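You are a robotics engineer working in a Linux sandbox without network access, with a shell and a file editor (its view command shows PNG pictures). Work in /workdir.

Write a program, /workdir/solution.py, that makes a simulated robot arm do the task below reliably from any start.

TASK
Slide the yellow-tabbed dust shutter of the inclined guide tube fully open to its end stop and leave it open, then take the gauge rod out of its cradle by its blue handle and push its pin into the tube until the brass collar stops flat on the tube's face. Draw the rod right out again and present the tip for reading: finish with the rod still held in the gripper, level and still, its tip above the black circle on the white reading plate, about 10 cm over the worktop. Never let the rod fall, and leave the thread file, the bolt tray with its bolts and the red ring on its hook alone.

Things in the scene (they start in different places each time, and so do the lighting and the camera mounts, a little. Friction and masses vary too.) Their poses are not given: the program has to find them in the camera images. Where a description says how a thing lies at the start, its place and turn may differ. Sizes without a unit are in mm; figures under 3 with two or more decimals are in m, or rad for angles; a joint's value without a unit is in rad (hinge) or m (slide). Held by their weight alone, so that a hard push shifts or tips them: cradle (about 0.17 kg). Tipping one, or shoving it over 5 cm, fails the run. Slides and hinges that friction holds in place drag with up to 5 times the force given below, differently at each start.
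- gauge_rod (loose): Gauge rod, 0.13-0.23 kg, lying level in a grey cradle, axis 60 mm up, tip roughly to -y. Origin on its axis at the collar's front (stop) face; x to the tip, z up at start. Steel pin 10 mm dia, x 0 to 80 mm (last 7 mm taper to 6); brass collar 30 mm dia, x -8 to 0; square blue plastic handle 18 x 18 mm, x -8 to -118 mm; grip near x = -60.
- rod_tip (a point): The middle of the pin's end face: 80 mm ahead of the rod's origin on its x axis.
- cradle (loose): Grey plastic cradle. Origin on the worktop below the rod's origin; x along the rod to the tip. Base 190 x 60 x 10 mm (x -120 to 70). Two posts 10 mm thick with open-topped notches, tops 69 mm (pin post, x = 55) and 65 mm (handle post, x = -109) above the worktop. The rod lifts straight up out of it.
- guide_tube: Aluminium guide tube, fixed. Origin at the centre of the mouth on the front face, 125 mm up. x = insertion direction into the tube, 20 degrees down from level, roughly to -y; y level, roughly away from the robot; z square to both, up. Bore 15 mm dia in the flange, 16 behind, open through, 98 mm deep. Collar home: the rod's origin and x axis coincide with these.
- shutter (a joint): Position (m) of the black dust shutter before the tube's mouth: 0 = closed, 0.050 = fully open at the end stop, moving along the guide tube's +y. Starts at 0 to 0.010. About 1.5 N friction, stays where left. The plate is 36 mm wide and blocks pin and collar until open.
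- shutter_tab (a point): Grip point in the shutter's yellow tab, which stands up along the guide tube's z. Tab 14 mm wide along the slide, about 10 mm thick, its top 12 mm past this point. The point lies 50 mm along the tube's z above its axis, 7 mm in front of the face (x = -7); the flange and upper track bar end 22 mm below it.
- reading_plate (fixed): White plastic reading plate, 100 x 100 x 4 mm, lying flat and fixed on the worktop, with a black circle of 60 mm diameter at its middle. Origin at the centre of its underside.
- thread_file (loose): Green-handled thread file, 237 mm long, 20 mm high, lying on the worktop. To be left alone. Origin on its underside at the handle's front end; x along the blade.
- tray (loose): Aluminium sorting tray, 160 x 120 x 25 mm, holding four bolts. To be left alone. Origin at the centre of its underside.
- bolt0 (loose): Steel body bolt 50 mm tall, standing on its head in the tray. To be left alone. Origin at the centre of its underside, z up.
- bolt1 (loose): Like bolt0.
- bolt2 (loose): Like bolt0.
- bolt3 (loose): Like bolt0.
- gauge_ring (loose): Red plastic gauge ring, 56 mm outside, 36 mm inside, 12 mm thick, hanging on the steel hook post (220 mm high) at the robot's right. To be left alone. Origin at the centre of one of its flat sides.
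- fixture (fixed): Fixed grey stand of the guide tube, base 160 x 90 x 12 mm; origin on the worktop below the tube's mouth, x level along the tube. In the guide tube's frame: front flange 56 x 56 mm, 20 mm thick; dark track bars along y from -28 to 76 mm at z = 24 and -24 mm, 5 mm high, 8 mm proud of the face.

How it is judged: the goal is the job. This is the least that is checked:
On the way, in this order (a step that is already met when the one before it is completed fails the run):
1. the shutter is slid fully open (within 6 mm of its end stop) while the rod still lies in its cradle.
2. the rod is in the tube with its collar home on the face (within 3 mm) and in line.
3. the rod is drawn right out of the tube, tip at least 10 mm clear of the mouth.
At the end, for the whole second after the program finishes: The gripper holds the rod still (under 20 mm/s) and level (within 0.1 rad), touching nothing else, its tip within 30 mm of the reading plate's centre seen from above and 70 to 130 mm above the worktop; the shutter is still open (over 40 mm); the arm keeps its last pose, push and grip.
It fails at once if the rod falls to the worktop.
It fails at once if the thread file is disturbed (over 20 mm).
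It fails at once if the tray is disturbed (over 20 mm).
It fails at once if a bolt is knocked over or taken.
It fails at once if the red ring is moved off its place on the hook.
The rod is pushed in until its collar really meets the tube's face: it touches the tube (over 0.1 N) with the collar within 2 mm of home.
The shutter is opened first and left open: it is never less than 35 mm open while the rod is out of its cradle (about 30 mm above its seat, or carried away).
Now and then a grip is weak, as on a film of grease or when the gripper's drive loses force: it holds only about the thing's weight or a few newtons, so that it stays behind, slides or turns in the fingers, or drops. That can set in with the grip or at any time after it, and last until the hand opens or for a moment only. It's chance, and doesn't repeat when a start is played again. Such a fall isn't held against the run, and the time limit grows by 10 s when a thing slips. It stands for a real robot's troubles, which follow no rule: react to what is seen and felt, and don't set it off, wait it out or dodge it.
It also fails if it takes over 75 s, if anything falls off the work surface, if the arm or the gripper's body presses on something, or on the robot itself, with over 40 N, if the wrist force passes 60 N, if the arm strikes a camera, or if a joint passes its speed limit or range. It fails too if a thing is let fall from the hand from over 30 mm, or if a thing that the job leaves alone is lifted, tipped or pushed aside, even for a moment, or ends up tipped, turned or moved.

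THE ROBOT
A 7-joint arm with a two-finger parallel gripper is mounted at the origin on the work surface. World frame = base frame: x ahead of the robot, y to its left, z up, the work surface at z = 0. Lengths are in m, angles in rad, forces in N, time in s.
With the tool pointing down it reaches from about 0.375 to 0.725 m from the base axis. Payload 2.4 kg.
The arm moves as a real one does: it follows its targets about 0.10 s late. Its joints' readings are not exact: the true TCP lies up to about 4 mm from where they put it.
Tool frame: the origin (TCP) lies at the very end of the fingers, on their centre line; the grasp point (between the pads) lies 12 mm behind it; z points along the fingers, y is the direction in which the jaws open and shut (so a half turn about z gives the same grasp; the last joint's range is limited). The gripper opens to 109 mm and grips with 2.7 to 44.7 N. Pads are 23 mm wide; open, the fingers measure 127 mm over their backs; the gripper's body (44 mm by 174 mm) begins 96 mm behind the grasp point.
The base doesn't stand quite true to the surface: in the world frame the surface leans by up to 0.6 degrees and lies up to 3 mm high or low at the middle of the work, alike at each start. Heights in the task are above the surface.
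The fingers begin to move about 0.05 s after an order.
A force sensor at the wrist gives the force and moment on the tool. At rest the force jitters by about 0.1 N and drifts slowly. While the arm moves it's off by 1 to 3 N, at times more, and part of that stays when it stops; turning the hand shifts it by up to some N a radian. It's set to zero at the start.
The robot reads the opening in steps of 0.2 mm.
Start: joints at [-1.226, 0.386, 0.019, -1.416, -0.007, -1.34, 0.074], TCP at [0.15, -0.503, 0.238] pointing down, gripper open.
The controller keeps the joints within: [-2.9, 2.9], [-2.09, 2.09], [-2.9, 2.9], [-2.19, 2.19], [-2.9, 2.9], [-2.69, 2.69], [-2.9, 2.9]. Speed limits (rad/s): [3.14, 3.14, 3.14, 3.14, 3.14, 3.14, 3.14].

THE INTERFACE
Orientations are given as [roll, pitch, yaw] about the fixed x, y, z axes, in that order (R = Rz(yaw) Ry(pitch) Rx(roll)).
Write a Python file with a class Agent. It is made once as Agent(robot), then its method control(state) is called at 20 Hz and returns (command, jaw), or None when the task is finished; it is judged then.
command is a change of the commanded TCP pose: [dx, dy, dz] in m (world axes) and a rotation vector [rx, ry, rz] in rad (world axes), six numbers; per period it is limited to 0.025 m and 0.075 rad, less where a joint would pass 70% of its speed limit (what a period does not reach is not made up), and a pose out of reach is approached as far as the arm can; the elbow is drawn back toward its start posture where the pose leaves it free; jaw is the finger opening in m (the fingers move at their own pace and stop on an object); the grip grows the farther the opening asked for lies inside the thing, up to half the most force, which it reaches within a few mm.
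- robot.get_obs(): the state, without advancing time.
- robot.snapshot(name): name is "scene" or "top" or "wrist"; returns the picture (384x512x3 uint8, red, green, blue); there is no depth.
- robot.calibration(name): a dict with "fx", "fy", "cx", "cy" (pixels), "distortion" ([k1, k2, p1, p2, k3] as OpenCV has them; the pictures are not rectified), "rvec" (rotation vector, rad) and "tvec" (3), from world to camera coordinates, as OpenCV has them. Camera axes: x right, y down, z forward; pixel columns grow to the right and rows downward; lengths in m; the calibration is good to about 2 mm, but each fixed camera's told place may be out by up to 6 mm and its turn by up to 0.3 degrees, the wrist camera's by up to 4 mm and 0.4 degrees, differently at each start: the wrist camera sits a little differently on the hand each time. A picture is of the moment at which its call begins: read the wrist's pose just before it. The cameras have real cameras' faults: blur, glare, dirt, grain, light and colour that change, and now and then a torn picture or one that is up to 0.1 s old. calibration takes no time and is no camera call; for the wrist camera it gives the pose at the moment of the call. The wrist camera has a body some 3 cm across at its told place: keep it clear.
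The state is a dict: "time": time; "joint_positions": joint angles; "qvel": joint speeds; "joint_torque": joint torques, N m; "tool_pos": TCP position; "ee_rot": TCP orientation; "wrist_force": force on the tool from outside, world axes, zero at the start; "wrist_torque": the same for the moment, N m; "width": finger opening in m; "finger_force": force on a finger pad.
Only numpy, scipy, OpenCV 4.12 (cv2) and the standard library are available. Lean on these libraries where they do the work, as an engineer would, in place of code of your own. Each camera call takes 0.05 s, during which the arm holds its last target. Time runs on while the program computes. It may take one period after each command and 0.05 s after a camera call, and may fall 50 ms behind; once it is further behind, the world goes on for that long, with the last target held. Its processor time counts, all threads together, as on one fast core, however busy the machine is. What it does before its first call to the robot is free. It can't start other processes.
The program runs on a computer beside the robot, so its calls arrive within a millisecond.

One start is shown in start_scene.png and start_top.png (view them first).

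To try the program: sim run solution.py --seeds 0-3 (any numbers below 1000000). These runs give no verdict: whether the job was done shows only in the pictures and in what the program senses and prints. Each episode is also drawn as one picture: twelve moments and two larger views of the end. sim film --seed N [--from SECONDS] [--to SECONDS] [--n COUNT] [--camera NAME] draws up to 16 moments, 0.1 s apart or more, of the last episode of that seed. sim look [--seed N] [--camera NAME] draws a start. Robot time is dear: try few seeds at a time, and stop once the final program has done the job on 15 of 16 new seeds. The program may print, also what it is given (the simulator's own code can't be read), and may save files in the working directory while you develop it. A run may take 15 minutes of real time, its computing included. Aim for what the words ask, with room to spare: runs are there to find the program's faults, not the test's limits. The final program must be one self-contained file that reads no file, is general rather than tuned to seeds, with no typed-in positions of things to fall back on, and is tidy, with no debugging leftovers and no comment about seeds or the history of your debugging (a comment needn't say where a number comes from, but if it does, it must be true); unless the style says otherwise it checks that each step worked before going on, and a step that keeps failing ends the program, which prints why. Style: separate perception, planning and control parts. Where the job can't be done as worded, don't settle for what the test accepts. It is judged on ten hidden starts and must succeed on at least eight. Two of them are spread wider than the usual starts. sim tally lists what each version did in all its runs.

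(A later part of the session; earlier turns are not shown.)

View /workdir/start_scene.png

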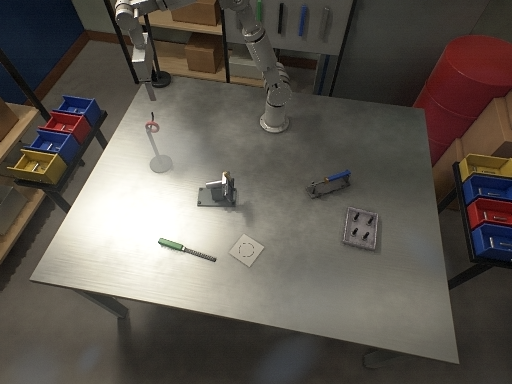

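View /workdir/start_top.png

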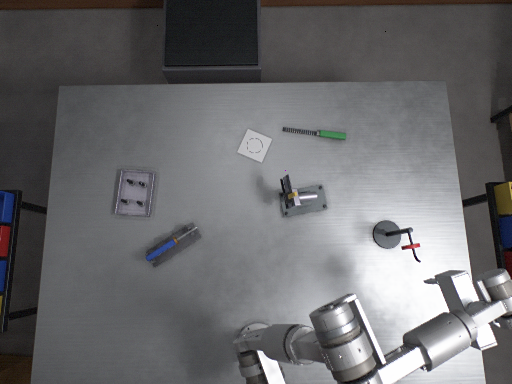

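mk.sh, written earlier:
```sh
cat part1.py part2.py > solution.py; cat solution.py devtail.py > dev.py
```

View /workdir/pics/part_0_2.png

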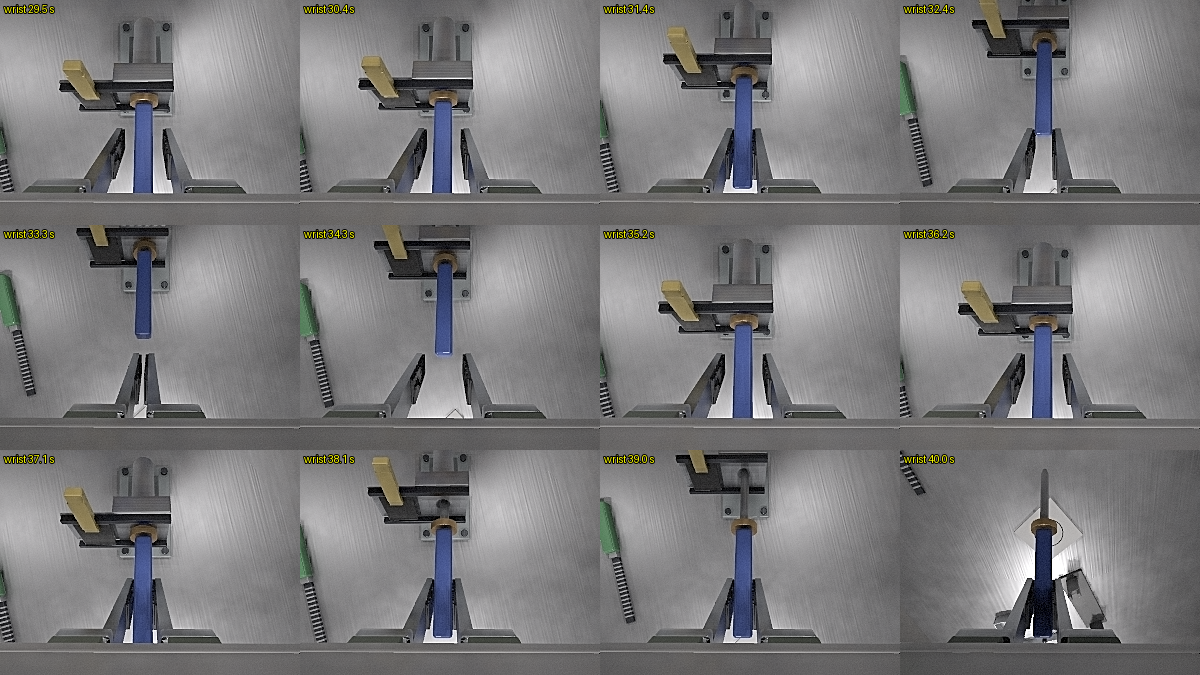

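```bash
cd /workdir; python3 - <<'E'
s=open('part1.py').read()
def rep(a,b):
    global s
    assert a in s,a
    s=s.replace(a,b)
rep('''    turned([(-0.1, 7.5), (0, 7.5)], "dark"),
''','''    turned([(20, 13), (98, 13)]),
    turned([(-0.1, 7.5), (0, 7.5)], "dark"),
''')
rep("if i >= len(bodies) or corners","if i >= len(bodies) or part.cue is None or corners")
rep('''    def score_shifts(self, images, shifts):
        """How well the outline matches the picture when moved by each pixel shift."""
        across = 2.5 * self.normals[:, None]
        contrast = self.contrast(self.sample(images, shifts - across), self.sample(images, shifts + across))
''','''    def contrast_at(self, images, shifts):
        across = 2.5 * self.normals[:, None]
        return self.contrast(self.sample(images, shifts - across), self.sample(images, shifts + across))

    def score_shifts(self, images, shifts):
        """How well the outline matches the picture when moved by each pixel shift."""
        contrast = self.contrast_at(images, shifts)
''')
rep('''    def errors(self, bodies):''','''    def share_found(self, bodies):
        """The share of the outline, faint grey parts aside, that lies on edges; 0 if a colour is missing."""
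        contrast = self.contrast_at(self.view.cues, np.zeros((1, 2)))[:, 0]
        if any(np.median(contrast[self.cues == cue]) < 4 for cue in set(self.cues) - {"grey", "dark"}):
            return 0.0
        found = (np.abs(self.errors(bodies)) < 1.3) & (self.weights > 0)
        distinct = self.cues != "grey"
        return found[distinct].sum() / max(distinct.sum(), 30)

    def errors(self, bodies):''')
a=s.index("    last = outlines[-1]"); b=s.index("class Perception")
s=s[:a]+"    return x, outlines[-1].share_found(scene(x, views[-1])[0])\n\n\n"+s[b:]
rep('''    """Fit a scene's parameters to edges. Also gives the share of its outline that was found.

    The share is that of the last view, and leaves out the faint outlines of plain grey parts.
    """''','''    """Fit a scene's parameters to edges; also gives the share of its outline found in the last view."""''')
rep('''        """The pose of a rod whose pin is well inside the tube, or None."""''','''        """The pose in which a rod that is well inside the tube rests there when let go, or None."""''')
rep('''[[depth, 0, -MM, pitch, 0] for depth in np.arange(-0.06, MM, 0.003) for pitch in (0, -0.07)]''','''[[depth, 0, -BORE_PLAY, -2.2 * BORE_PLAY / (PIN_LENGTH + depth), 0]
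                   for depth in np.arange(-0.045, MM, 0.003)]''')
rep("[0.004, 0.002, 0.001, 0.03, 0.03])","[0.004, 0.002, 0.001, 0.005, 0.03])")
rep("if share > self.GOOD and x[0] > -0.055 else None","if share > self.GOOD else None")
rep("PIN_LENGTH = 0.080\n","PIN_LENGTH = 0.080\nBORE_PLAY = 0.0025  # between the pin and the bore, on each side\n")
a=s.index("    def is_steady"); b=s.index("    def search_held")
s=s[:a]+'''    def slide_in_hand(self, view, held, guesses=None):
        """How far the rod seems to have slid forward in the hand (a turn moves the collar too), or inf."""
        seen = self.fit_held(view, held, [0.003, 0.0005, 1e-5, 1e-5, 0.005],
                             guesses and [[slide, 0, 0, 0, 0] for slide in guesses])
        return np.inf if seen is None else (inv(held) @ seen)[0, 3]

'''+s[b:]
open('part1.py','w').write(s)
s=open('part2.py').read()
rep('''        return not self.arm.empty and any(
            self.eyes.is_steady(self.eyes.look(frames=frames), self.held) for frames in (1, 3))''','''        shaded = norm((self.arm.tool @ self.held - self.eyes.tube)[:3, 3]) < 0.015  # by the upper track bar
        return not self.arm.empty and any(
            abs(self.eyes.slide_in_hand(self.eyes.look(frames=frames), self.held)) < (2.5 if shaded else 1.2) * MM
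            for frames in (1, 3))''')
rep('''            stopped = yield from arm.push(along, way, speed, zero, limit, 1e-4)
            if stopped:
                break''','''            if (yield from arm.push(along, way, speed, zero, limit, 1e-4)):
                break''')
rep('''        if (yield from self.is_steady()):
            return pressing and abs(self.depth(arm.tool @ self.held)) < 0.0025
        return False
''','''        depth = self.depth(arm.tool @ self.held)
        if pressing and abs(depth) < 0.0025:
            return True
        # With a weak grip the face pushes the rod back through the fingers.
        slide = eyes.slide_in_hand(eyes.look(frames=3), self.held, list(np.arange(-0.015, MM, 0.003)))
        return slide < -0.003 and abs(depth + slide) < 0.0025
''')
open('part2.py','w').write(s)
s=open('devtail.py').read()
rep("abs(x[0])<.0005 and sh>.7","abs(x[0])<.0005 and sh>.65")
open('devtail.py','w').write(s)
E
sh mk.sh; sim run dev.py --seeds 4-5
```

```text
seed 4: ran (41.78 s, 0.28 s of it while the program computed)
  peaks (forces smoothed over 0.04 s; joint_speed as a share of its limit): {'wrist_N': 12.65, 'joint_speed': 0.69}
  printed:
    0.00 > survey
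        0.00 calibrate_mount v2 0.98 [ 0.   0.7 -1.8]
    0.00 > locate_fixture
        4.70 calibrate_mount v3 0.96 [ 0.   0.7 -1.7]
        4.70 find_fixture v3 0.97 [  622.   -211.2   121.8 -1769.4     6.2]
    4.70 > open_shutter
        6.41 refit_fixture v4 0.91 [  621.9  -211.1   121.8 -1769.      5.3]
    7.31 > slide_shutter
        9.21 push 0.0427 hit=False f=5.5 |f|=5.9
        10.01 push 0.0150 hit=True f=9.9 |f|=10.5
    11.16 > inspect_shutter
        12.66 refit_fixture v5 0.81 [  622.3  -211.8   121.9 -1770.3    50.1]
    12.66 > fetch
    12.66 > approach_rod
        14.91 fit_rod v6 0.97 [ 1.   0.8 -4.9 -0.  12.5]
        16.11 fit_rod v7 0.90 [ 0.1 -0.1  0.1 -0.1 -0.7]
    17.81 > grip
        18.16 fit_held v8 0.90 [-0.5 -0.3 -0.  -0.6  4.5]
    18.16 > trial_lift
    20.16 > gauge
    20.16 > insert
        22.86 refit_fixture v11 0.82 [  623.3  -211.3   121.7 -1771.5    50.4]
        25.51 push 0.0198 hit=False f=-0.4 |f|=0.4
        26.91 push 0.0630 hit=False f=0.4 |f|=0.6
        27.81 push 0.0130 hit=True f=5.0 |f|=5.9
    28.11 > withdraw
    28.11 > regrip_in_tube
        28.11 find_rod_in_tube v12 0.82 [  0.5   0.4  -2.3 -68.7   5.3]
    Taking a new grip with the rod in the tube.
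    28.11 > release
        29.46 find_rod_in_tube v13 0.94 [ -1.7  -1.2  -2.7 -71.9  -6.9]
    30.36 > grip
        30.71 fit_held v14 0.83 [ 0.3 -0.4  0.1 -0.3  1.4]
    33.61 > remeasure_grip
    33.61 > cross_to
        35.61 fit_held v17 0.81 [ 0.   0.1  0.6 -2.3  3.2]
    36.38 > present
    36.38 > cross_to
    Stopped: the arm cannot reach the reading plate.
    END tip [0.6661 0.0998 0.1364] rpy [ 0.0258  0.0179 -1.7476] plate [0.7025 0.1175]
    qmax [1.23 1.27 1.6  1.5  1.98 2.17 2.24]
    d/run_623_1799214532.92.pkl
seed 5: ran (42.73 s, 0.28 s of it while the program computed)
  peaks (forces smoothed over 0.04 s; joint_speed as a share of its limit): {'wrist_N': 8.36, 'joint_speed': 0.44}
  printed:
    0.00 > survey
        0.00 calibrate_mount v2 0.97 [-2.  -0.  -0.2]
    0.00 > locate_fixture
        5.15 calibrate_mount v3 0.98 [-2.  -0.  -0.3]
        5.15 find_fixture v3 0.99 [  618.2  -162.7   121.9 -1677.5     0.7]
    5.15 > open_shutter
        6.87 refit_fixture v4 0.87 [  618.3  -161.8   121.9 -1678.4    -0.1]
    7.77 > slide_shutter
        9.82 push 0.0481 hit=False f=2.6 |f|=3.5
        10.32 push 0.0150 hit=True f=6.9 |f|=6.9
    11.47 > inspect_shutter
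        13.17 refit_fixture v5 0.96 [  618.4  -162.8   122.1 -1678.5    50.4]
    13.17 > fetch
    13.17 > approach_rod
        15.87 fit_rod v6 0.94 [-0.9 -1.3 -2.7  0.   7.2]
        17.32 fit_rod v7 0.91 [ 0.2  0.1 -1.7 -0.   0.7]
    18.57 > grip
        18.92 fit_held v8 0.77 [-0.2 -0.2  0.  -0.4 -1.5]
    18.92 > trial_lift
    20.87 > gauge
    20.87 > insert
        23.57 refit_fixture v11 0.90 [  618.7  -162.6   121.7 -1678.3    50.6]
        25.77 push 0.0195 hit=False f=0.2 |f|=0.4
        27.22 push 0.0630 hit=False f=0.7 |f|=0.9
        28.12 push 0.0130 hit=True f=6.1 |f|=7.4
    28.42 > withdraw
    28.42 > regrip_in_tube
        28.42 find_rod_in_tube v12 0.97 [ -0.7   0.5  -2.2 -68.7   3.3]
    Taking a new grip with the rod in the tube.
    28.42 > release
        29.77 find_rod_in_tube v13 0.92 [ -1.8  -0.2  -3.  -75.1   6.6]
    30.62 > grip
        30.97 fit_held v14 0.91 [ 0.2 -0.6 -0.1 -0.2  3.2]
    34.02 > remeasure_grip
    34.02 > cross_to
        36.67 fit_held v17 0.67 [-0.5  0.1  0.3 -4.6 -4.3]
    37.43 > present
    37.43 > cross_to
    END tip [0.5318 0.181  0.0997] rpy [-0.0003 -0.0012 -1.6764] plate [0.5325 0.18  ]
    qmax [1.23 1.   0.21 1.71 0.49 1.76 2.53]
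    d/run_618_1799214532.41.pkl
seed 4 drawn, picture: /workdir/pics/film_12_4.png
seed 5 drawn, picture: /workdir/pics/film_12_5.png
2 run
```

```bash
cd /workdir; cat > kin.py <<'E'
import pickle,glob,itertools
from solution import *
from scipy.optimize import least_squares
np.set_printoptions(precision=4,suppress=True,linewidth=200)
S=[s[0] for f in glob.glob('d/run_*') for s in pickle.load(open(f,'rb'))['st'][::25]]
Q=np.array([s['joint_positions'] for s in S]); P=np.array([s['tool_pos'] for s in S]); R=Rotation.from_euler('xyz',[s['ee_rot'] for s in S])
best=[]
for sg in itertools.product((1,-1),repeat=6):
    sg=(1,)+sg; Rs=[];C=Rotation.identity(len(Q))
    for i in range(7): C=C*Rotation.from_euler('zy'[i%2],sg[i]*Q[:,i]); Rs.append(C)
    D=C.inv()*R; best.append(((D.mean().inv()*D).magnitude().mean(),sg,D.mean().as_euler('xyz'),Rs))
best.sort(key=lambda b:b[0]); print([b[:3] for b in best[:2]]); Rs=best[0][3]
A=np.concatenate([np.tile(np.eye(3),(len(Q),1,1))]+[r.as_matrix() for r in Rs],2)
for cols in ([2,8,14,23],[2,8,9,12,14,15,18,23]):
    x=np.linalg.lstsq(A[:,:,cols].reshape(-1,len(cols)),P.ravel(),rcond=None)[0]; print(cols,x,np.abs(A[:,:,cols]@x-P).max())
L=pickle.load(open(glob.glob('d/run_623*')[0],'rb'))
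for s in L['st'][-130::10]: print(round(s[0]['time'],1),s[0]['tool_pos'],s[0]['joint_positions'])
E
python3 kin.py
```

```text
[(np.float64(4.328822159662285e-16), (1, 1, 1, -1, 1, -1, 1), array([0.    , 0.    , 3.1416])), (np.float64(0.21174711799628337), (1, 1, -1, -1, 1, -1, 1), array([ 0.0035,  0.0127, -3.1222]))]
[2, 8, 14, 23] [0.2665 0.5116 0.3408 0.4181] 0.07023221956676157
[2, 8, 9, 12, 14, 15, 18, 23] [ 0.2463  0.4868  0.0317 -0.0563  0.3641  0.0727  0.036   0.3394] 0.07254847683353766
33.7 [ 0.6513 -0.0695  0.1523] [ 0.0702  0.7604 -0.0042 -1.073  -0.2376 -1.3833  1.8966]
34.2 [ 0.6594 -0.0376  0.1581] [ 0.0415  0.7487  0.0447 -1.0415 -0.1604 -1.3967  1.8835]
34.7 [0.688  0.0802 0.1869] [-0.0556  0.7222  0.2104 -0.9883  0.1212 -1.3698  1.8531]
35.2 [0.7076 0.1515 0.2076] [-0.1089  0.7217  0.3064 -0.9999  0.2956 -1.2894  1.8193]
36.0 [0.7081 0.1553 0.2073] [-0.1131  0.7231  0.3147 -1.0035  0.3028 -1.2833  1.8188]
36.5 [0.7079 0.1562 0.2072] [-0.1129  0.7231  0.317  -1.004   0.3014 -1.2829  1.8201]
37.0 [0.7117 0.174  0.1906] [ 0.0614  0.7846  0.246  -0.8636  0.0996 -1.3874  1.9875]
37.5 [0.7205 0.2269 0.1541] [ 0.3634  1.1359  0.4686 -0.2126 -0.5822 -1.909   2.1506]
38.0 [0.7164 0.2263 0.1418] [ 0.2752  1.1841  1.3972 -0.2454 -1.5369 -2.0639  2.1689]
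38.5 [0.7178 0.2171 0.1439] [ 0.2635  1.1862  1.4307 -0.2485 -1.5819 -2.0743  2.1666]
39.0 [0.6889 0.2216 0.1248] [ 0.3508  1.2725  1.596  -0.2347 -1.9721 -2.1694  2.1655]
39.5 [0.6898 0.2156 0.1253] [ 0.3454  1.2727  1.5923 -0.2326 -1.9739 -2.1717  2.1656]
40.0 [0.6888 0.2202 0.1244] [ 0.3495  1.2743  1.6007 -0.2355 -1.98   -2.1715  2.1612]
```

```bash
cd /workdir; cat >> kin.py <<'E'
print()
cols=[2]+[3*i+k for i in (1,2,3,4,5,6) for k in (0,2)]+[3*3+1,3*5+1,23]
cols=[2,3,8,9,12,14,15,18,20,10,16,4]
x=np.linalg.lstsq(A[:,:,cols].reshape(-1,len(cols)),P.ravel(),rcond=None)[0]; print([(c//3,'xyz'[c%3],round(v,4)) for c,v in zip(cols,x)],np.abs(A[:,:,cols]@x-P).max())
E
python3 kin.py | tail -1
```

```text
[(0, 'z', np.float64(0.2257)), (1, 'x', np.float64(0.0)), (2, 'z', np.float64(0.4677)), (3, 'x', np.float64(-0.0)), (4, 'x', np.float64(0.0)), (4, 'z', np.float64(0.356)), (5, 'x', np.float64(0.0)), (6, 'x', np.float64(0.0)), (6, 'z', np.float64(0.3385)), (3, 'y', np.float64(-0.0632)), (5, 'y', np.float64(-0.0361)), (1, 'y', np.float64(0.0637))] 9.992007221626409e-16
```

```bash
cd /workdir; python3 - <<'E'
s=open('part2.py').read()
def rep(a,b):
    global s
    assert a in s,a
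    s=s.replace(a,b)
rep("held[0, 0]) + GRIP_LEAN","held[0, 0]) - GRIP_LEAN")
rep('''def clearance(tool, tube):''','''def strain(tool):
    """Zero for a pose well within the arm's reach; grows as the elbow or the last joint nears its limit."""
    wrist = transform(tool, [0, 0, -WRIST_LENGTH])
    stretch = norm(wrist - SHOULDER)
    twist = abs(wrap(np.arctan2(wrist[1], wrist[0]) - heading(tool))) + 0.3 * abs(tool[2, 0])
    return max(stretch - 0.77, 0.46 - stretch, 0) + 0.2 * max(twist - 2.75, 0)


def clearance(tool, tube):''')
rep('''TRIES = 4
''','''TRIES = 4
SHOULDER = np.array([0, 0, 0.226])
WRIST_LENGTH = 0.339  # from the wrist's centre to the TCP
''')
rep('''        """The leans of the hand to try for a grip, those with room beside the fixture first."""
        def room(lean):
            return min(clearance(raised(grasp_for(rod, lean, self.surface), height), self.eyes.tube)
                       for height in (0, 0.04, 0.08))

        return sorted([GRIP_LEAN, GRIP_LEAN / 2, 0.0], key=lambda lean: -min(room(lean), 0.012))
''','''        """The leans of the hand to try for a grip, the easiest first."""
        def cost(lean):
            return max(self.awkwardness(raised(grasp_for(rod, lean, self.surface), h)) for h in (0, 0.04, 0.08))

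        return sorted(GRIP_LEAN * np.array([1, 0.8, 0.5, 0]), key=cost)
''')
rep('''    def fly_to(self''','''    def awkwardness(self, tool):
        """Zero for a pose that is easy to reach and leaves room between the hand and the fixture."""
        return strain(tool) + 5 * max(0.012 - clearance(tool, self.eyes.tube), 0)

    def easiest(self, pose_for):
        """The best of the TCP poses pose_for(heading), keeping near the tube's heading if that will do."""
        turns = np.radians([0, 15, -15, 30, -30, 45, 60, 75, 90])
        return min((pose_for(heading(self.eyes.tube) + turn) for turn in turns), key=self.awkwardness)

    def fly_to(self''')
rep('''        rod = pose([*self.plate, self.surface + READING_HEIGHT], yaw=heading(self.eyes.tube))
        return rod @ shift(x=-PIN_LENGTH) @ inv(self.held)
''','''        tip = [*self.plate, self.surface + READING_HEIGHT]
        return self.easiest(lambda yaw: pose(tip, yaw=yaw) @ shift(x=-PIN_LENGTH) @ inv(self.held))
''')
rep('''        yield from self.cross_to(raised(self.reading_pose(), 0.05))
        yield from self.check_hold()
        centre = self.eyes.overhead("wrist").circle(self.plate)
        if centre is not None:
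            self.plate = centre
        if not (yield from arm.move_guarded(self.reading_pose(), 0.06, 6)):
            raise Slip
        yield from self.go(self.reading_pose(), "the reading plate")
''','''        target = self.reading_pose()
        yield from self.cross_to(raised(target, 0.04))
        yield from self.check_hold()
        centre = self.eyes.overhead("wrist").circle(self.plate)
        if centre is not None:
            target, self.plate = shift(*(centre - self.plate)) @ target, centre
        if not (yield from arm.move_guarded(target, 0.06, 6)):
            raise Slip
        yield from self.go(target, "the reading plate")
''')
a=s.index("    def sighting_pose"); b=s.index("    def remeasure_grip")
s=s[:a]+'''    def sighting_pose(self):
        """A TCP pose in which the wrist camera sees the rod's tip against the white plate."""
        def pose_for(yaw):
            tool = pose(pitch=max(TUBE_SLOPE, droop(self.held)), yaw=yaw) @ shift(x=-PIN_LENGTH) @ inv(self.held)
            to_camera = transform(tool, self.eyes.camera_in_tool())
            return shift(*self.plate, self.surface) @ shift(*(to_camera * 0.10 / to_camera[2])) @ tool

        return self.easiest(pose_for)

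'''+s[b:]
s=s.replace("sighting_pose(self.held)","sighting_pose()")
rep('''        cost = self.overview.clutter(spots).max(0) + 0.03 * np.abs(headings - ROUGH_HEADING)
        return headings[cost.argmin()]''','''        awkward = [max(self.awkwardness(pose([*self.plate, 0], yaw=yaw) @ hand(point, lean=lean))
                       for point, lean in (([-0.035, 0, 0.13], 0.75), ([-0.13, 0, 0.02], 0.4))) for yaw in headings]
        cost = self.overview.clutter(spots).max(0) + 10 * np.array(awkward) + 0.03 * np.abs(headings - ROUGH_HEADING)
        return headings[cost.argmin()]''')
rep("0.054], lean=TUBE_SLOPE)","0.054], lean=TUBE_SLOPE + 0.15)")
open('part2.py','w').write(s)
E
sh mk.sh; cat solution.py > sv.py; cat >> sv.py <<'E'
import pickle,time
def _run(self):
    raw=[]; vi=View.__init__
    def v2(s,im,c,st): vi(s,im,c,st); raw.append((im.astype(np.uint8),c,st))
    View.__init__=v2
    tab=yield from self.survey()
    r=self.resting; g=grasp_for(r,GRIP_LEAN,0); w=transform(g,[0,0,-WRIST_LENGTH])
    print('tab',tab[:2].round(3),'rod',r[:2,3].round(3),round(np.degrees(heading(r))),'plate',self.plate.round(3),'D',norm(w-SHOULDER).round(3),'tw',round(np.arctan2(w[1],w[0])-heading(r)+.15,2),'mount',(self.eyes.mount*1e3).round(1))
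    pickle.dump((raw,tab,r,self.plate),open(f'd/sv_{int(tab[0]*1e4)}_{int(r[1,3]*1e4)}.pkl','wb'))
Job.run=_run
E
sim run sv.py --seeds 6-29 | grep -E 'tab|Stop|Error'
```

```text
    tab [ 0.558 -0.142] rod [0.445 0.207] -66 plate [0.552 0.02 ] D 0.551 tw 2.15 mount [ 0.9 -0.4  4.2]
    tab [ 0.612 -0.088] rod [0.403 0.184] -83 plate [0.615 0.135] D 0.557 tw 2.4 mount [1.2 1.8 2. ]
    tab [ 0.455 -0.227] rod [0.46  0.189] -91 plate [0.632 0.06 ] D 0.624 tw 2.45 mount [1.8 2.4 1.6]
    tab [ 0.548 -0.09 ] rod [0.551 0.255] -88 plate [0.665 0.035] D 0.727 tw 2.4 mount [ 0.8 -0.8  2.2]
    tab [ 0.552 -0.227] rod [0.481 0.203] -95 plate [ 0.668 -0.015] D 0.661 tw 2.51 mount [ 2.9  3.5 -0.7]
    tab [ 0.528 -0.272] rod [0.392 0.267] -62 plate [0.685 0.033] D 0.554 tw 2.24 mount [ 4.  -0.4 -0. ]
    tab [ 0.478 -0.242] rod [0.446 0.196] -71 plate [ 0.535 -0.068] D 0.558 tw 2.2 mount [-0.4  1.4  3.7]
    tab [ 0.645 -0.017] rod [0.447 0.136] -82 plate [0.602 0.095] D 0.555 tw 2.28 mount [ 0.7 -1.1  2.9]
    tab [ 0.652 -0.212] rod [0.524 0.249] -105 plate [ 0.525 -0.025] D 0.746 tw 2.65 mount [2.5 0.1 1.6]
    tab [ 0.53  -0.125] rod [0.371 0.208] -69 plate [0.675 0.108] D 0.514 tw 2.29 mount [0.3 4.7 3.8]
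    tab [ 0.48  -0.207] rod [0.395 0.234] -84 plate [0.53  0.202] D 0.593 tw 2.49 mount [3.1 1.6 3. ]
    tab [ 0.56  -0.118] rod [0.405 0.176] -59 plate [0.678 0.09 ] D 0.479 tw 2.07 mount [-1.5  1.7  3.8]
    tab [ 0.48  -0.202] rod [0.516 0.159] -104 plate [0.685 0.108] D 0.684 tw 2.53 mount [3.1 0.5 3.6]
    tab [ 0.418 -0.225] rod [0.543 0.123] -97 plate [ 0.545 -0.035] D 0.669 tw 2.37 mount [1.8 3.1 1. ]
    tab [ 0.598 -0.145] rod [0.404 0.111] -69 plate [0.552 0.02 ] D 0.464 tw 2.11 mount [0.8 0.7 2.9]
    tab [ 0.565 -0.192] rod [0.447 0.276] -63 plate [ 0.638 -0.035] D 0.595 tw 2.18 mount [-0.5  0.7  2.3]
    tab [ 0.582 -0.238] rod [0.418 0.257] -85 plate [0.692 0.13 ] D 0.628 tw 2.51 mount [ 2.1  0.3 -0.1]
    tab [ 0.598 -0.197] rod [0.387 0.212] -74 plate [0.522 0.015] D 0.544 tw 2.35 mount [1.8 0.5 4.4]
    tab [ 0.422 -0.057] rod [0.401 0.33 ] -52 plate [0.56  0.195] D 0.576 tw 2.13 mount [-2.7  4.1  0.4]
    tab [ 0.59  -0.227] rod [0.535 0.214] -118 plate [ 0.645 -0.078] D 0.761 tw 2.78 mount [2.5 3.5 1.7]
    tab [ 0.598 -0.305] rod [0.424 0.253] -72 plate [0.555 0.08 ] D 0.591 tw 2.31 mount [3.8 2.  2.2]
    tab [ 0.465 -0.262] rod [0.506 0.243] -109 plate [ 0.325 -0.6  ] D 0.735 tw 2.7 mount [ 0.7 -1.6 -0.2]
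    tab [ 0.572 -0.08 ] rod [0.389 0.283] -58 plate [0.617 0.103] D 0.552 tw 2.2 mount [-1.2  2.6 -0.5]
    tab [ 0.448 -0.22 ] rod [0.481 0.142] -95 plate [0.645 0.025] D 0.624 tw 2.43 mount [3.  0.4 3.1]
```

```bash
cd /workdir; cat > t9.py <<'E'
import pickle,glob
import solution as S
from solution import *
np.set_printoptions(precision=3,suppress=True,linewidth=200)
orig=cv2.minMaxLoc; rec=[]
def mm(a):
    r=orig(a); b=a.copy(); cv2.circle(b,r[3],32,0,-1); rec.append((round(r[1],2),round(float(b.max()),2))); return r
cv2.minMaxLoc=mm
ims=[]
for f in sorted(glob.glob('d/sv_*')):
    raw,tab,r,pl=pickle.load(open(f,'rb')); rec.clear()
    o=Overhead([View(*x) for x in raw[:2]]); r=o.rod(.06); t=o.tab(r); c=o.circle(); print(f,rec,c)
    if rec[2][0]<1.7*rec[2][1] or rec[2][0]<.3 or pl[1]<-.5: ims.append(np.vstack([cv2.resize(np.clip(m,0,255).astype(np.uint8).T,None,fx=1.3,fy=1.3) for m in o.maps('grey',.004)]))
if ims: cv2.imwrite('m.png',np.hstack(ims[:3]))
E
python3 t9.py
```

View /workdir/m.png

```text
d/sv_4175_1229.pkl [(34.91, 29.97), (14.46, 3.71), (0.58, 0.27)] [ 0.545 -0.035]
d/sv_4225_3296.pkl [(43.97, 33.25), (28.71, 1.99), (0.49, 0.28)] [0.56  0.195]
d/sv_4475_1418.pkl [(38.92, 32.52), (33.41, 6.57), (0.43, 0.24)] [0.645 0.025]
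d/sv_4550_1888.pkl [(32.09, 25.86), (19.23, 3.17), (0.56, 0.25)] [0.632 0.06 ]
d/sv_4650_2429.pkl [(46.3, 38.73), (31.66, 4.58), (0.33, 0.23)] [ 0.325 -0.6  ]
d/sv_4775_1958.pkl [(37.5, 29.44), (19.23, 2.49), (0.48, 0.29)] [ 0.535 -0.068]
d/sv_4800_1589.pkl [(55.34, 53.57), (29.3, 3.89), (0.34, 0.27)] [0.685 0.108]
d/sv_4800_2342.pkl [(34.1, 17.14), (13.74, 2.24), (0.4, 0.26)] [0.53  0.203]
d/sv_5275_2673.pkl [(54.09, 46.7), (28.55, 3.95), (0.38, 0.26)] [0.685 0.033]
d/sv_5300_2079.pkl [(51.57, 39.48), (28.56, 3.56), (0.53, 0.25)] [0.675 0.108]
d/sv_5475_2546.pkl [(46.56, 32.5), (36.08, 3.33), (0.49, 0.3)] [0.665 0.035]
d/sv_5525_2031.pkl [(43.69, 33.07), (35.67, 4.89), (0.59, 0.26)] [ 0.667 -0.015]
d/sv_5575_2071.pkl [(37.42, 31.62), (28.13, 2.72), (0.5, 0.32)] [0.552 0.02 ]
d/sv_5600_1759.pkl [(42.8, 28.53), (28.58, 4.13), (0.45, 0.26)] [0.677 0.09 ]
d/sv_5650_2764.pkl [(34.99, 28.23), (33.39, 1.97), (0.47, 0.22)] [ 0.637 -0.035]
d/sv_5725_2828.pkl [(48.52, 32.69), (22.88, 2.87), (0.43, 0.23)] [0.617 0.103]
d/sv_5825_2565.pkl [(55.89, 40.76), (41.56, 5.84), (0.36, 0.32)] [0.693 0.13 ]
d/sv_5900_2144.pkl [(40.27, 32.9), (20.49, 4.89), (0.34, 0.22)] [ 0.645 -0.078]
d/sv_5975_1110.pkl [(39.64, 30.77), (21.49, 4.77), (0.5, 0.23)] [0.552 0.02 ]
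d/sv_5975_2116.pkl [(54.23, 28.76), (23.0, 5.99), (0.39, 0.2)] [0.522 0.015]
d/sv_5975_2530.pkl [(43.19, 36.09), (32.32, 4.53), (0.45, 0.34)] [0.555 0.08 ]
d/sv_6124_1840.pkl [(59.57, 44.64), (40.48, 6.88), (0.35, 0.25)] [0.615 0.135]
d/sv_6450_1364.pkl [(35.94, 26.85), (26.01, 4.35), (0.49, 0.34)] [0.603 0.095]
d/sv_6525_2488.pkl [(60.31, 44.25), (27.47, 8.77), (0.4, 0.19)] [ 0.525 -0.025]
```

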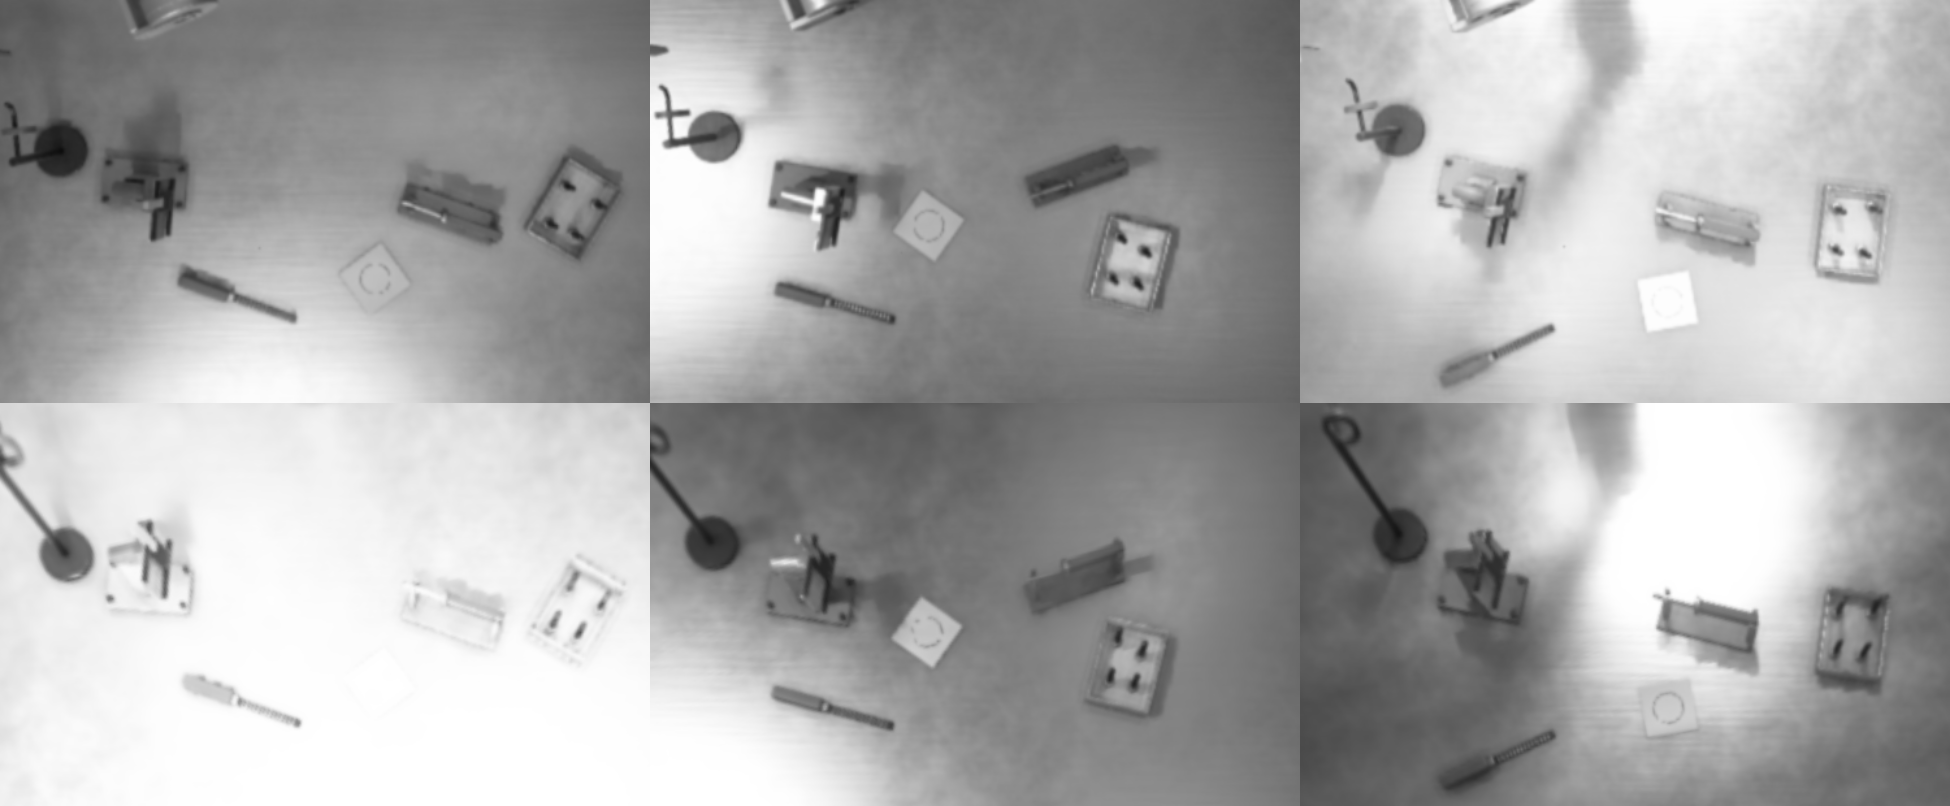

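```bash
cd /workdir; python3 - <<'E'
s=open('part1.py').read()
a=s.index("    def circle(self"); b=s.index("    def clutter")
s=s[:a]+'''    def circle(self, near=None):
        """The centre of the thin dark circle on a plain ground, or None."""
        radius = self.CELL * np.hypot(*np.mgrid[-17:18, -17:18])
        window = (radius < 0.043).astype(np.float32)
        ring = window * np.exp(-0.5 * ((radius - CIRCLE_RADIUS) / 0.003) ** 2).astype(np.float32)
        ring -= window * ring.sum() / window.sum()
        score = 0
        for grey in self.maps("grey", PLATE_TOP):
            darkness = cv2.morphologyEx(grey, cv2.MORPH_BLACKHAT, np.ones((7, 7), np.uint8))
            mean, square = (cv2.filter2D(image, -1, window / window.sum()) for image in (darkness, darkness ** 2))
            deviation = np.sqrt((np.abs(square - mean ** 2) + 0.25) * window.sum())
            correlation = np.maximum(cv2.filter2D(darkness, -1, ring) / (norm(ring) * deviation), 0)
            score = score + self.blur(cv2.dilate(correlation ** 3, np.ones((5, 5), np.uint8)), 0.003)
        if near is not None:
            score[self.distance_to(near) > 0.03] = 0
        score[self.distance_to(np.zeros(2)) > 0.85] = 0
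        _, peak, _, cell = cv2.minMaxLoc(score)
        return self.place(cell) if peak > 0.1 else None

'''+s[b:]
open('part1.py','w').write(s)
E
sh mk.sh; sed -i 's/^    if rec\[2\].*//' t9.py; python3 t9.py
```

```text
d/sv_4175_1229.pkl [(34.91, 29.97), (14.46, 3.71), (0.95, 0.12)] [ 0.545 -0.035]
d/sv_4225_3296.pkl [(43.97, 33.25), (28.71, 1.99), (0.79, 0.14)] [0.56  0.195]
d/sv_4475_1418.pkl [(38.92, 32.52), (33.41, 6.57), (0.84, 0.1)] [0.645 0.023]
d/sv_4550_1888.pkl [(32.09, 25.86), (19.23, 3.17), (0.91, 0.12)] [0.632 0.06 ]
d/sv_4650_2429.pkl [(46.3, 38.73), (31.66, 4.58), (0.41, 0.29)] [0.635 0.12 ]
d/sv_4775_1958.pkl [(37.5, 29.44), (19.23, 2.49), (0.73, 0.14)] [ 0.535 -0.068]
d/sv_4800_1589.pkl [(55.34, 53.57), (29.3, 3.89), (0.9, 0.13)] [0.682 0.108]
d/sv_4800_2342.pkl [(34.1, 17.14), (13.74, 2.24), (0.58, 0.12)] [0.53  0.203]
d/sv_5275_2673.pkl [(54.09, 46.7), (28.55, 3.95), (0.71, 0.12)] [0.685 0.033]
d/sv_5300_2079.pkl [(51.57, 39.48), (28.56, 3.56), (0.89, 0.12)] [0.675 0.108]
d/sv_5475_2546.pkl [(46.56, 32.5), (36.08, 3.33), (0.85, 0.12)] [0.665 0.035]
d/sv_5525_2031.pkl [(43.69, 33.07), (35.67, 4.89), (0.98, 0.14)] [ 0.667 -0.015]
d/sv_5575_2071.pkl [(37.42, 31.62), (28.13, 2.72), (0.85, 0.15)] [0.552 0.02 ]
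d/sv_5600_1759.pkl [(42.8, 28.53), (28.58, 4.13), (0.69, 0.09)] [0.677 0.09 ]
d/sv_5650_2764.pkl [(34.99, 28.23), (33.39, 1.97), (0.94, 0.14)] [ 0.637 -0.037]
d/sv_5725_2828.pkl [(48.52, 32.69), (22.88, 2.87), (0.93, 0.13)] [0.617 0.103]
d/sv_5825_2565.pkl [(55.89, 40.76), (41.56, 5.84), (0.93, 0.16)] [0.693 0.13 ]
d/sv_5900_2144.pkl [(40.27, 32.9), (20.49, 4.89), (0.86, 0.1)] [ 0.645 -0.078]
d/sv_5975_1110.pkl [(39.64, 30.77), (21.49, 4.77), (0.85, 0.1)] [0.552 0.018]
d/sv_5975_2116.pkl [(54.23, 28.76), (23.0, 5.99), (0.9, 0.1)] [0.522 0.018]
d/sv_5975_2530.pkl [(43.19, 36.09), (32.32, 4.53), (0.78, 0.14)] [0.555 0.08 ]
d/sv_6124_1840.pkl [(59.57, 44.64), (40.48, 6.88), (0.8, 0.11)] [0.615 0.135]
d/sv_6450_1364.pkl [(35.94, 26.85), (26.01, 4.35), (0.74, 0.14)] [0.603 0.095]
d/sv_6525_2488.pkl [(60.31, 44.25), (27.47, 8.77), (0.81, 0.09)] [ 0.525 -0.025]
```

```bash
cd /workdir; python3 - <<'E'
s=open('part1.py').read()
s=s.replace("        score[self.distance_to(np.zeros(2)) > 0.85] = 0\n","        score = cv2.copyMakeBorder(score[17:-17, 17:-17], 17, 17, 17, 17, cv2.BORDER_CONSTANT)\n").replace("if peak > 0.1 else","if peak > 0.2 else")
open('part1.py','w').write(s)
E
sh mk.sh; python3 t9.py | awk '{print $6,$7}' | tr '\n' ' '; sim run dev.py --seeds 4-4 | tail -22;  sim run dev.py --seeds 25-25
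```

```text
(0.95, 0.12)] (0.79, 0.14)] (0.84, 0.09)] (0.91, 0.12)] (0.41, 0.11)] (0.73, 0.14)] (0.9, 0.13)] (0.58, 0.12)] (0.71, 0.12)] (0.89, 0.12)] (0.85, 0.12)] (0.98, 0.14)] (0.85, 0.15)] (0.69, 0.09)] (0.94, 0.14)] (0.93, 0.13)] (0.93, 0.16)] (0.86, 0.1)] (0.85, 0.1)] (0.9, 0.11)] (0.78, 0.14)] (0.8, 0.11)] (0.74, 0.14)] (0.81, 0.09)]         12.71 refit_fixture v5 0.88 [  622.   -212.1   121.7 -1771.4    50.3]
    12.71 > fetch
    12.71 > approach_rod
        14.96 fit_rod v6 0.97 [ 1.   0.8 -5.   0.  15.5]
        16.16 fit_rod v7 0.90 [ 0.1 -0.   0.1 -0.1 -3.3]
    17.81 > grip
        18.16 fit_held v8 0.87 [-0.4 -0.3 -0.  -0.6  3.8]
    18.16 > trial_lift
    20.16 > gauge
    20.16 > insert
        22.86 refit_fixture v11 0.84 [  623.3  -211.4   121.5 -1771.     50.5]
        25.51 push 0.0198 hit=False f=-0.4 |f|=0.4
        26.91 push 0.0630 hit=False f=0.4 |f|=0.7
        27.86 push 0.0130 hit=True f=6.3 |f|=7.4
    28.16 > withdraw
    30.96 > present
    30.96 > cross_to
    END tip [0.7017 0.1201 0.099 ] rpy [-0.0007  0.0005 -1.2438] plate [0.7025 0.1175]
    qmax [1.23 0.99 0.18 1.5  0.5  1.56 2.24]
    d/run_623_1799214747.10.pkl
seed 4 drawn, picture: /workdir/pics/film_37_4.png
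1 run
seed 25: ran (36.64 s, 0.14 s of it while the program computed)
  peaks (forces smoothed over 0.04 s; joint_speed as a share of its limit): {'wrist_N': 12.09, 'joint_speed': 0.45}
  printed:
    0.00 > survey
        0.00 calibrate_mount v2 0.93 [2.5 3.5 1.7]
    0.00 > locate_fixture
        4.55 calibrate_mount v3 0.97 [2.4 3.5 1.7]
        4.55 find_fixture v3 0.94 [  593.4  -220.9   122.6 -1630.7     0.3]
    4.55 > open_shutter
        7.24 refit_fixture v4 0.99 [  593.5  -220.9   122.3 -1632.5    -0.8]
    8.14 > slide_shutter
        10.19 push 0.0488 hit=False f=5.3 |f|=5.7
        10.94 push 0.0150 hit=True f=9.5 |f|=10.4
    12.09 > inspect_shutter
        13.44 refit_fixture v5 0.83 [  593.7  -221.3   122.4 -1632.7    50.5]
    13.44 > fetch
    13.44 > approach_rod
        15.99 fit_rod v6 0.98 [ -0.1   0.3  -6.1  -0.1 -14.3]
        17.19 fit_rod v7 0.85 [ 0.2 -0.1 -0.  -0.1  2.6]
    18.44 > grip
        18.79 fit_held v8 0.74 [ 0.2  0.2 -0.1  0.4 -1.7]
    18.79 > trial_lift
    20.89 > gauge
    20.89 > insert
        23.34 refit_fixture v11 0.87 [  594.6  -220.6   122.2 -1633.3    50.6]
        25.94 push 0.0205 hit=False f=-0.0 |f|=0.1
        27.39 push 0.0630 hit=False f=-0.4 |f|=0.6
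        28.44 push 0.0130 hit=True f=5.8 |f|=6.0
    28.74 > withdraw
        28.94 fit_held v12 0.82 [-0.6 -0.  -0.  -0.   2.7]
    31.39 > present
    31.39 > cross_to
    END tip [ 0.6451 -0.0773  0.1002] rpy [ 0.0005  0.0003 -1.6334] plate [ 0.645  -0.0775]
    qmax [1.23 1.01 0.18 1.52 0.49 1.87 2.7 ]
    d/run_594_1799214789.78.pkl
seed 25 drawn, picture: /workdir/pics/film_38_25.png
1 run
```

View /workdir/pics/film_38_25.png

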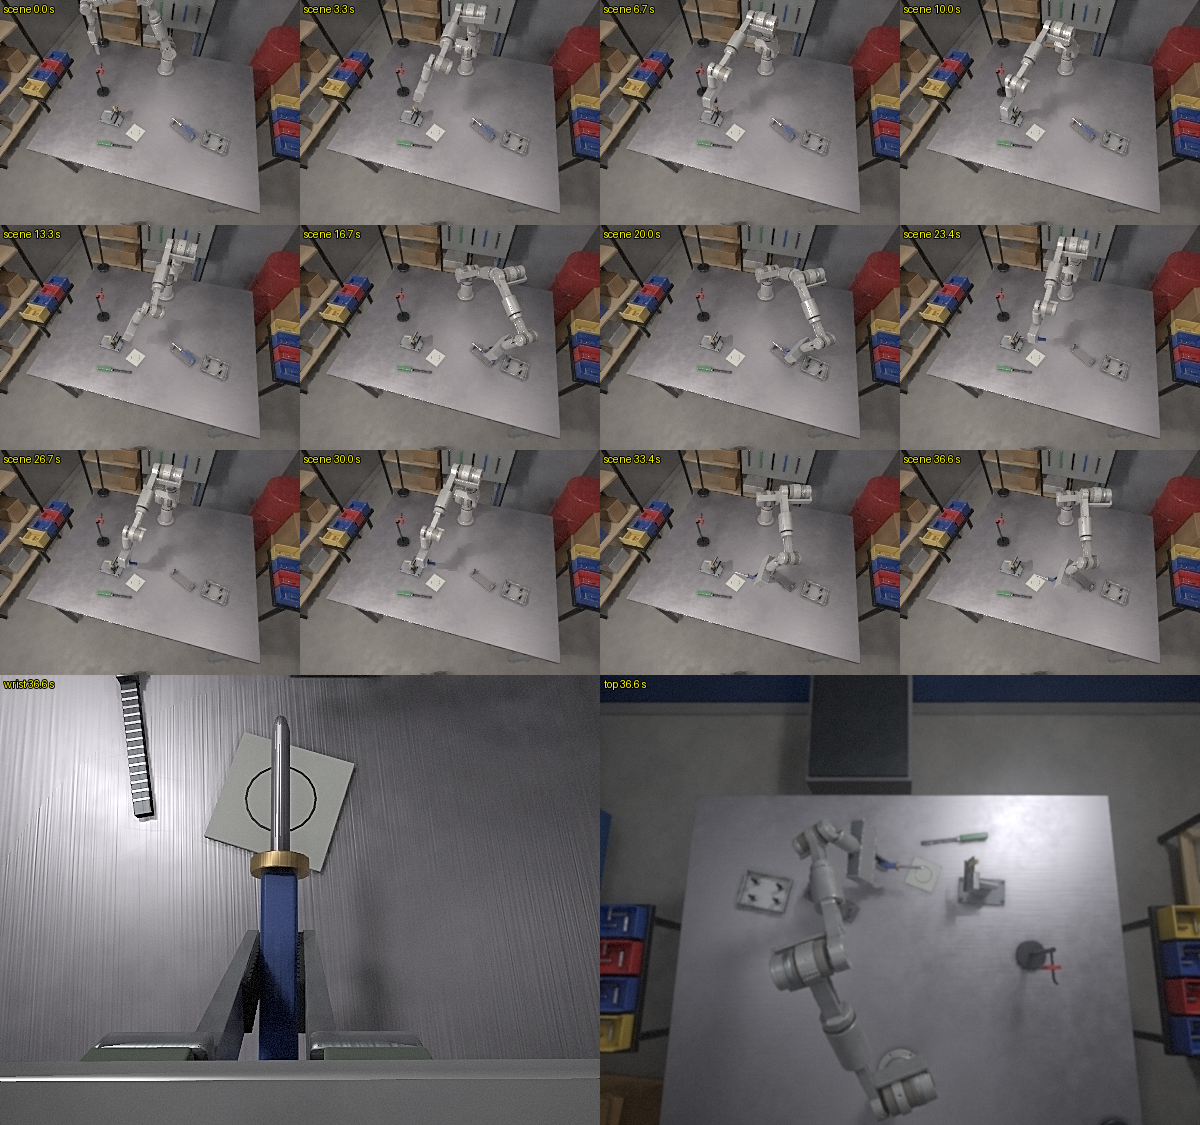

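```bash
cd /workdir; cat > inj.sh <<'E'
# stage delay duration jaw seed
cat dev.py > inj.py; cat >> inj.py <<F
_B=Agent; T0=[None]; DONE=[False]; DEADLINE=74.5
_f=Job.$1
def _g(self,*a,**k):
    if T0[0] is None: T0[0]=NOW[0]+$2
    return (yield from _f(self,*a,**k))
Job.$1=_g
class Agent(_B):
    def control(self,st):
        r=super().control(st)
        if r is None or T0[0] is None or DONE[0] or st['time']<T0[0]: return r
        if r[1]>0 or st['time']>T0[0]+$3: DONE[0]=True; return r
        return r[0],$4
F
sim run inj.py --seeds $5-$5 | awk '/> gauge/{p=1} /^seed|peaks/{print;next} p'
E
sh inj.sh insert 1.0 99 0.0177 6
```

```text
seed 6: ran (34.38 s, 0.17 s of it while the program computed)
  peaks (forces smoothed over 0.04 s; joint_speed as a share of its limit): {'wrist_N': 11.48, 'joint_speed': 0.49}
    19.62 > gauge
    19.62 > insert
        21.82 refit_fixture v11 0.88 [  550.2  -134.7   121.6 -1628.3    50.7]
        23.98 push 0.0192 hit=False f=-0.0 |f|=0.4
        25.38 push 0.0630 hit=False f=0.0 |f|=0.3
        26.43 push 0.0130 hit=True f=5.6 |f|=5.8
    26.73 > withdraw
        26.93 fit_held v12 0.82 [-1.6 -0.1 -0.   0.  -1. ]
    29.32 > present
    29.32 > cross_to
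    END tip [0.5522 0.0226 0.0991] rpy [-0.0007  0.001  -1.6243] plate [0.5525 0.02  ]
    qmax [1.23 0.82 0.26 1.74 0.51 1.48 2.33]
    d/run_550_1799214848.51.pkl
seed 6 drawn, picture: /workdir/pics/film_39_6.png
1 run
```

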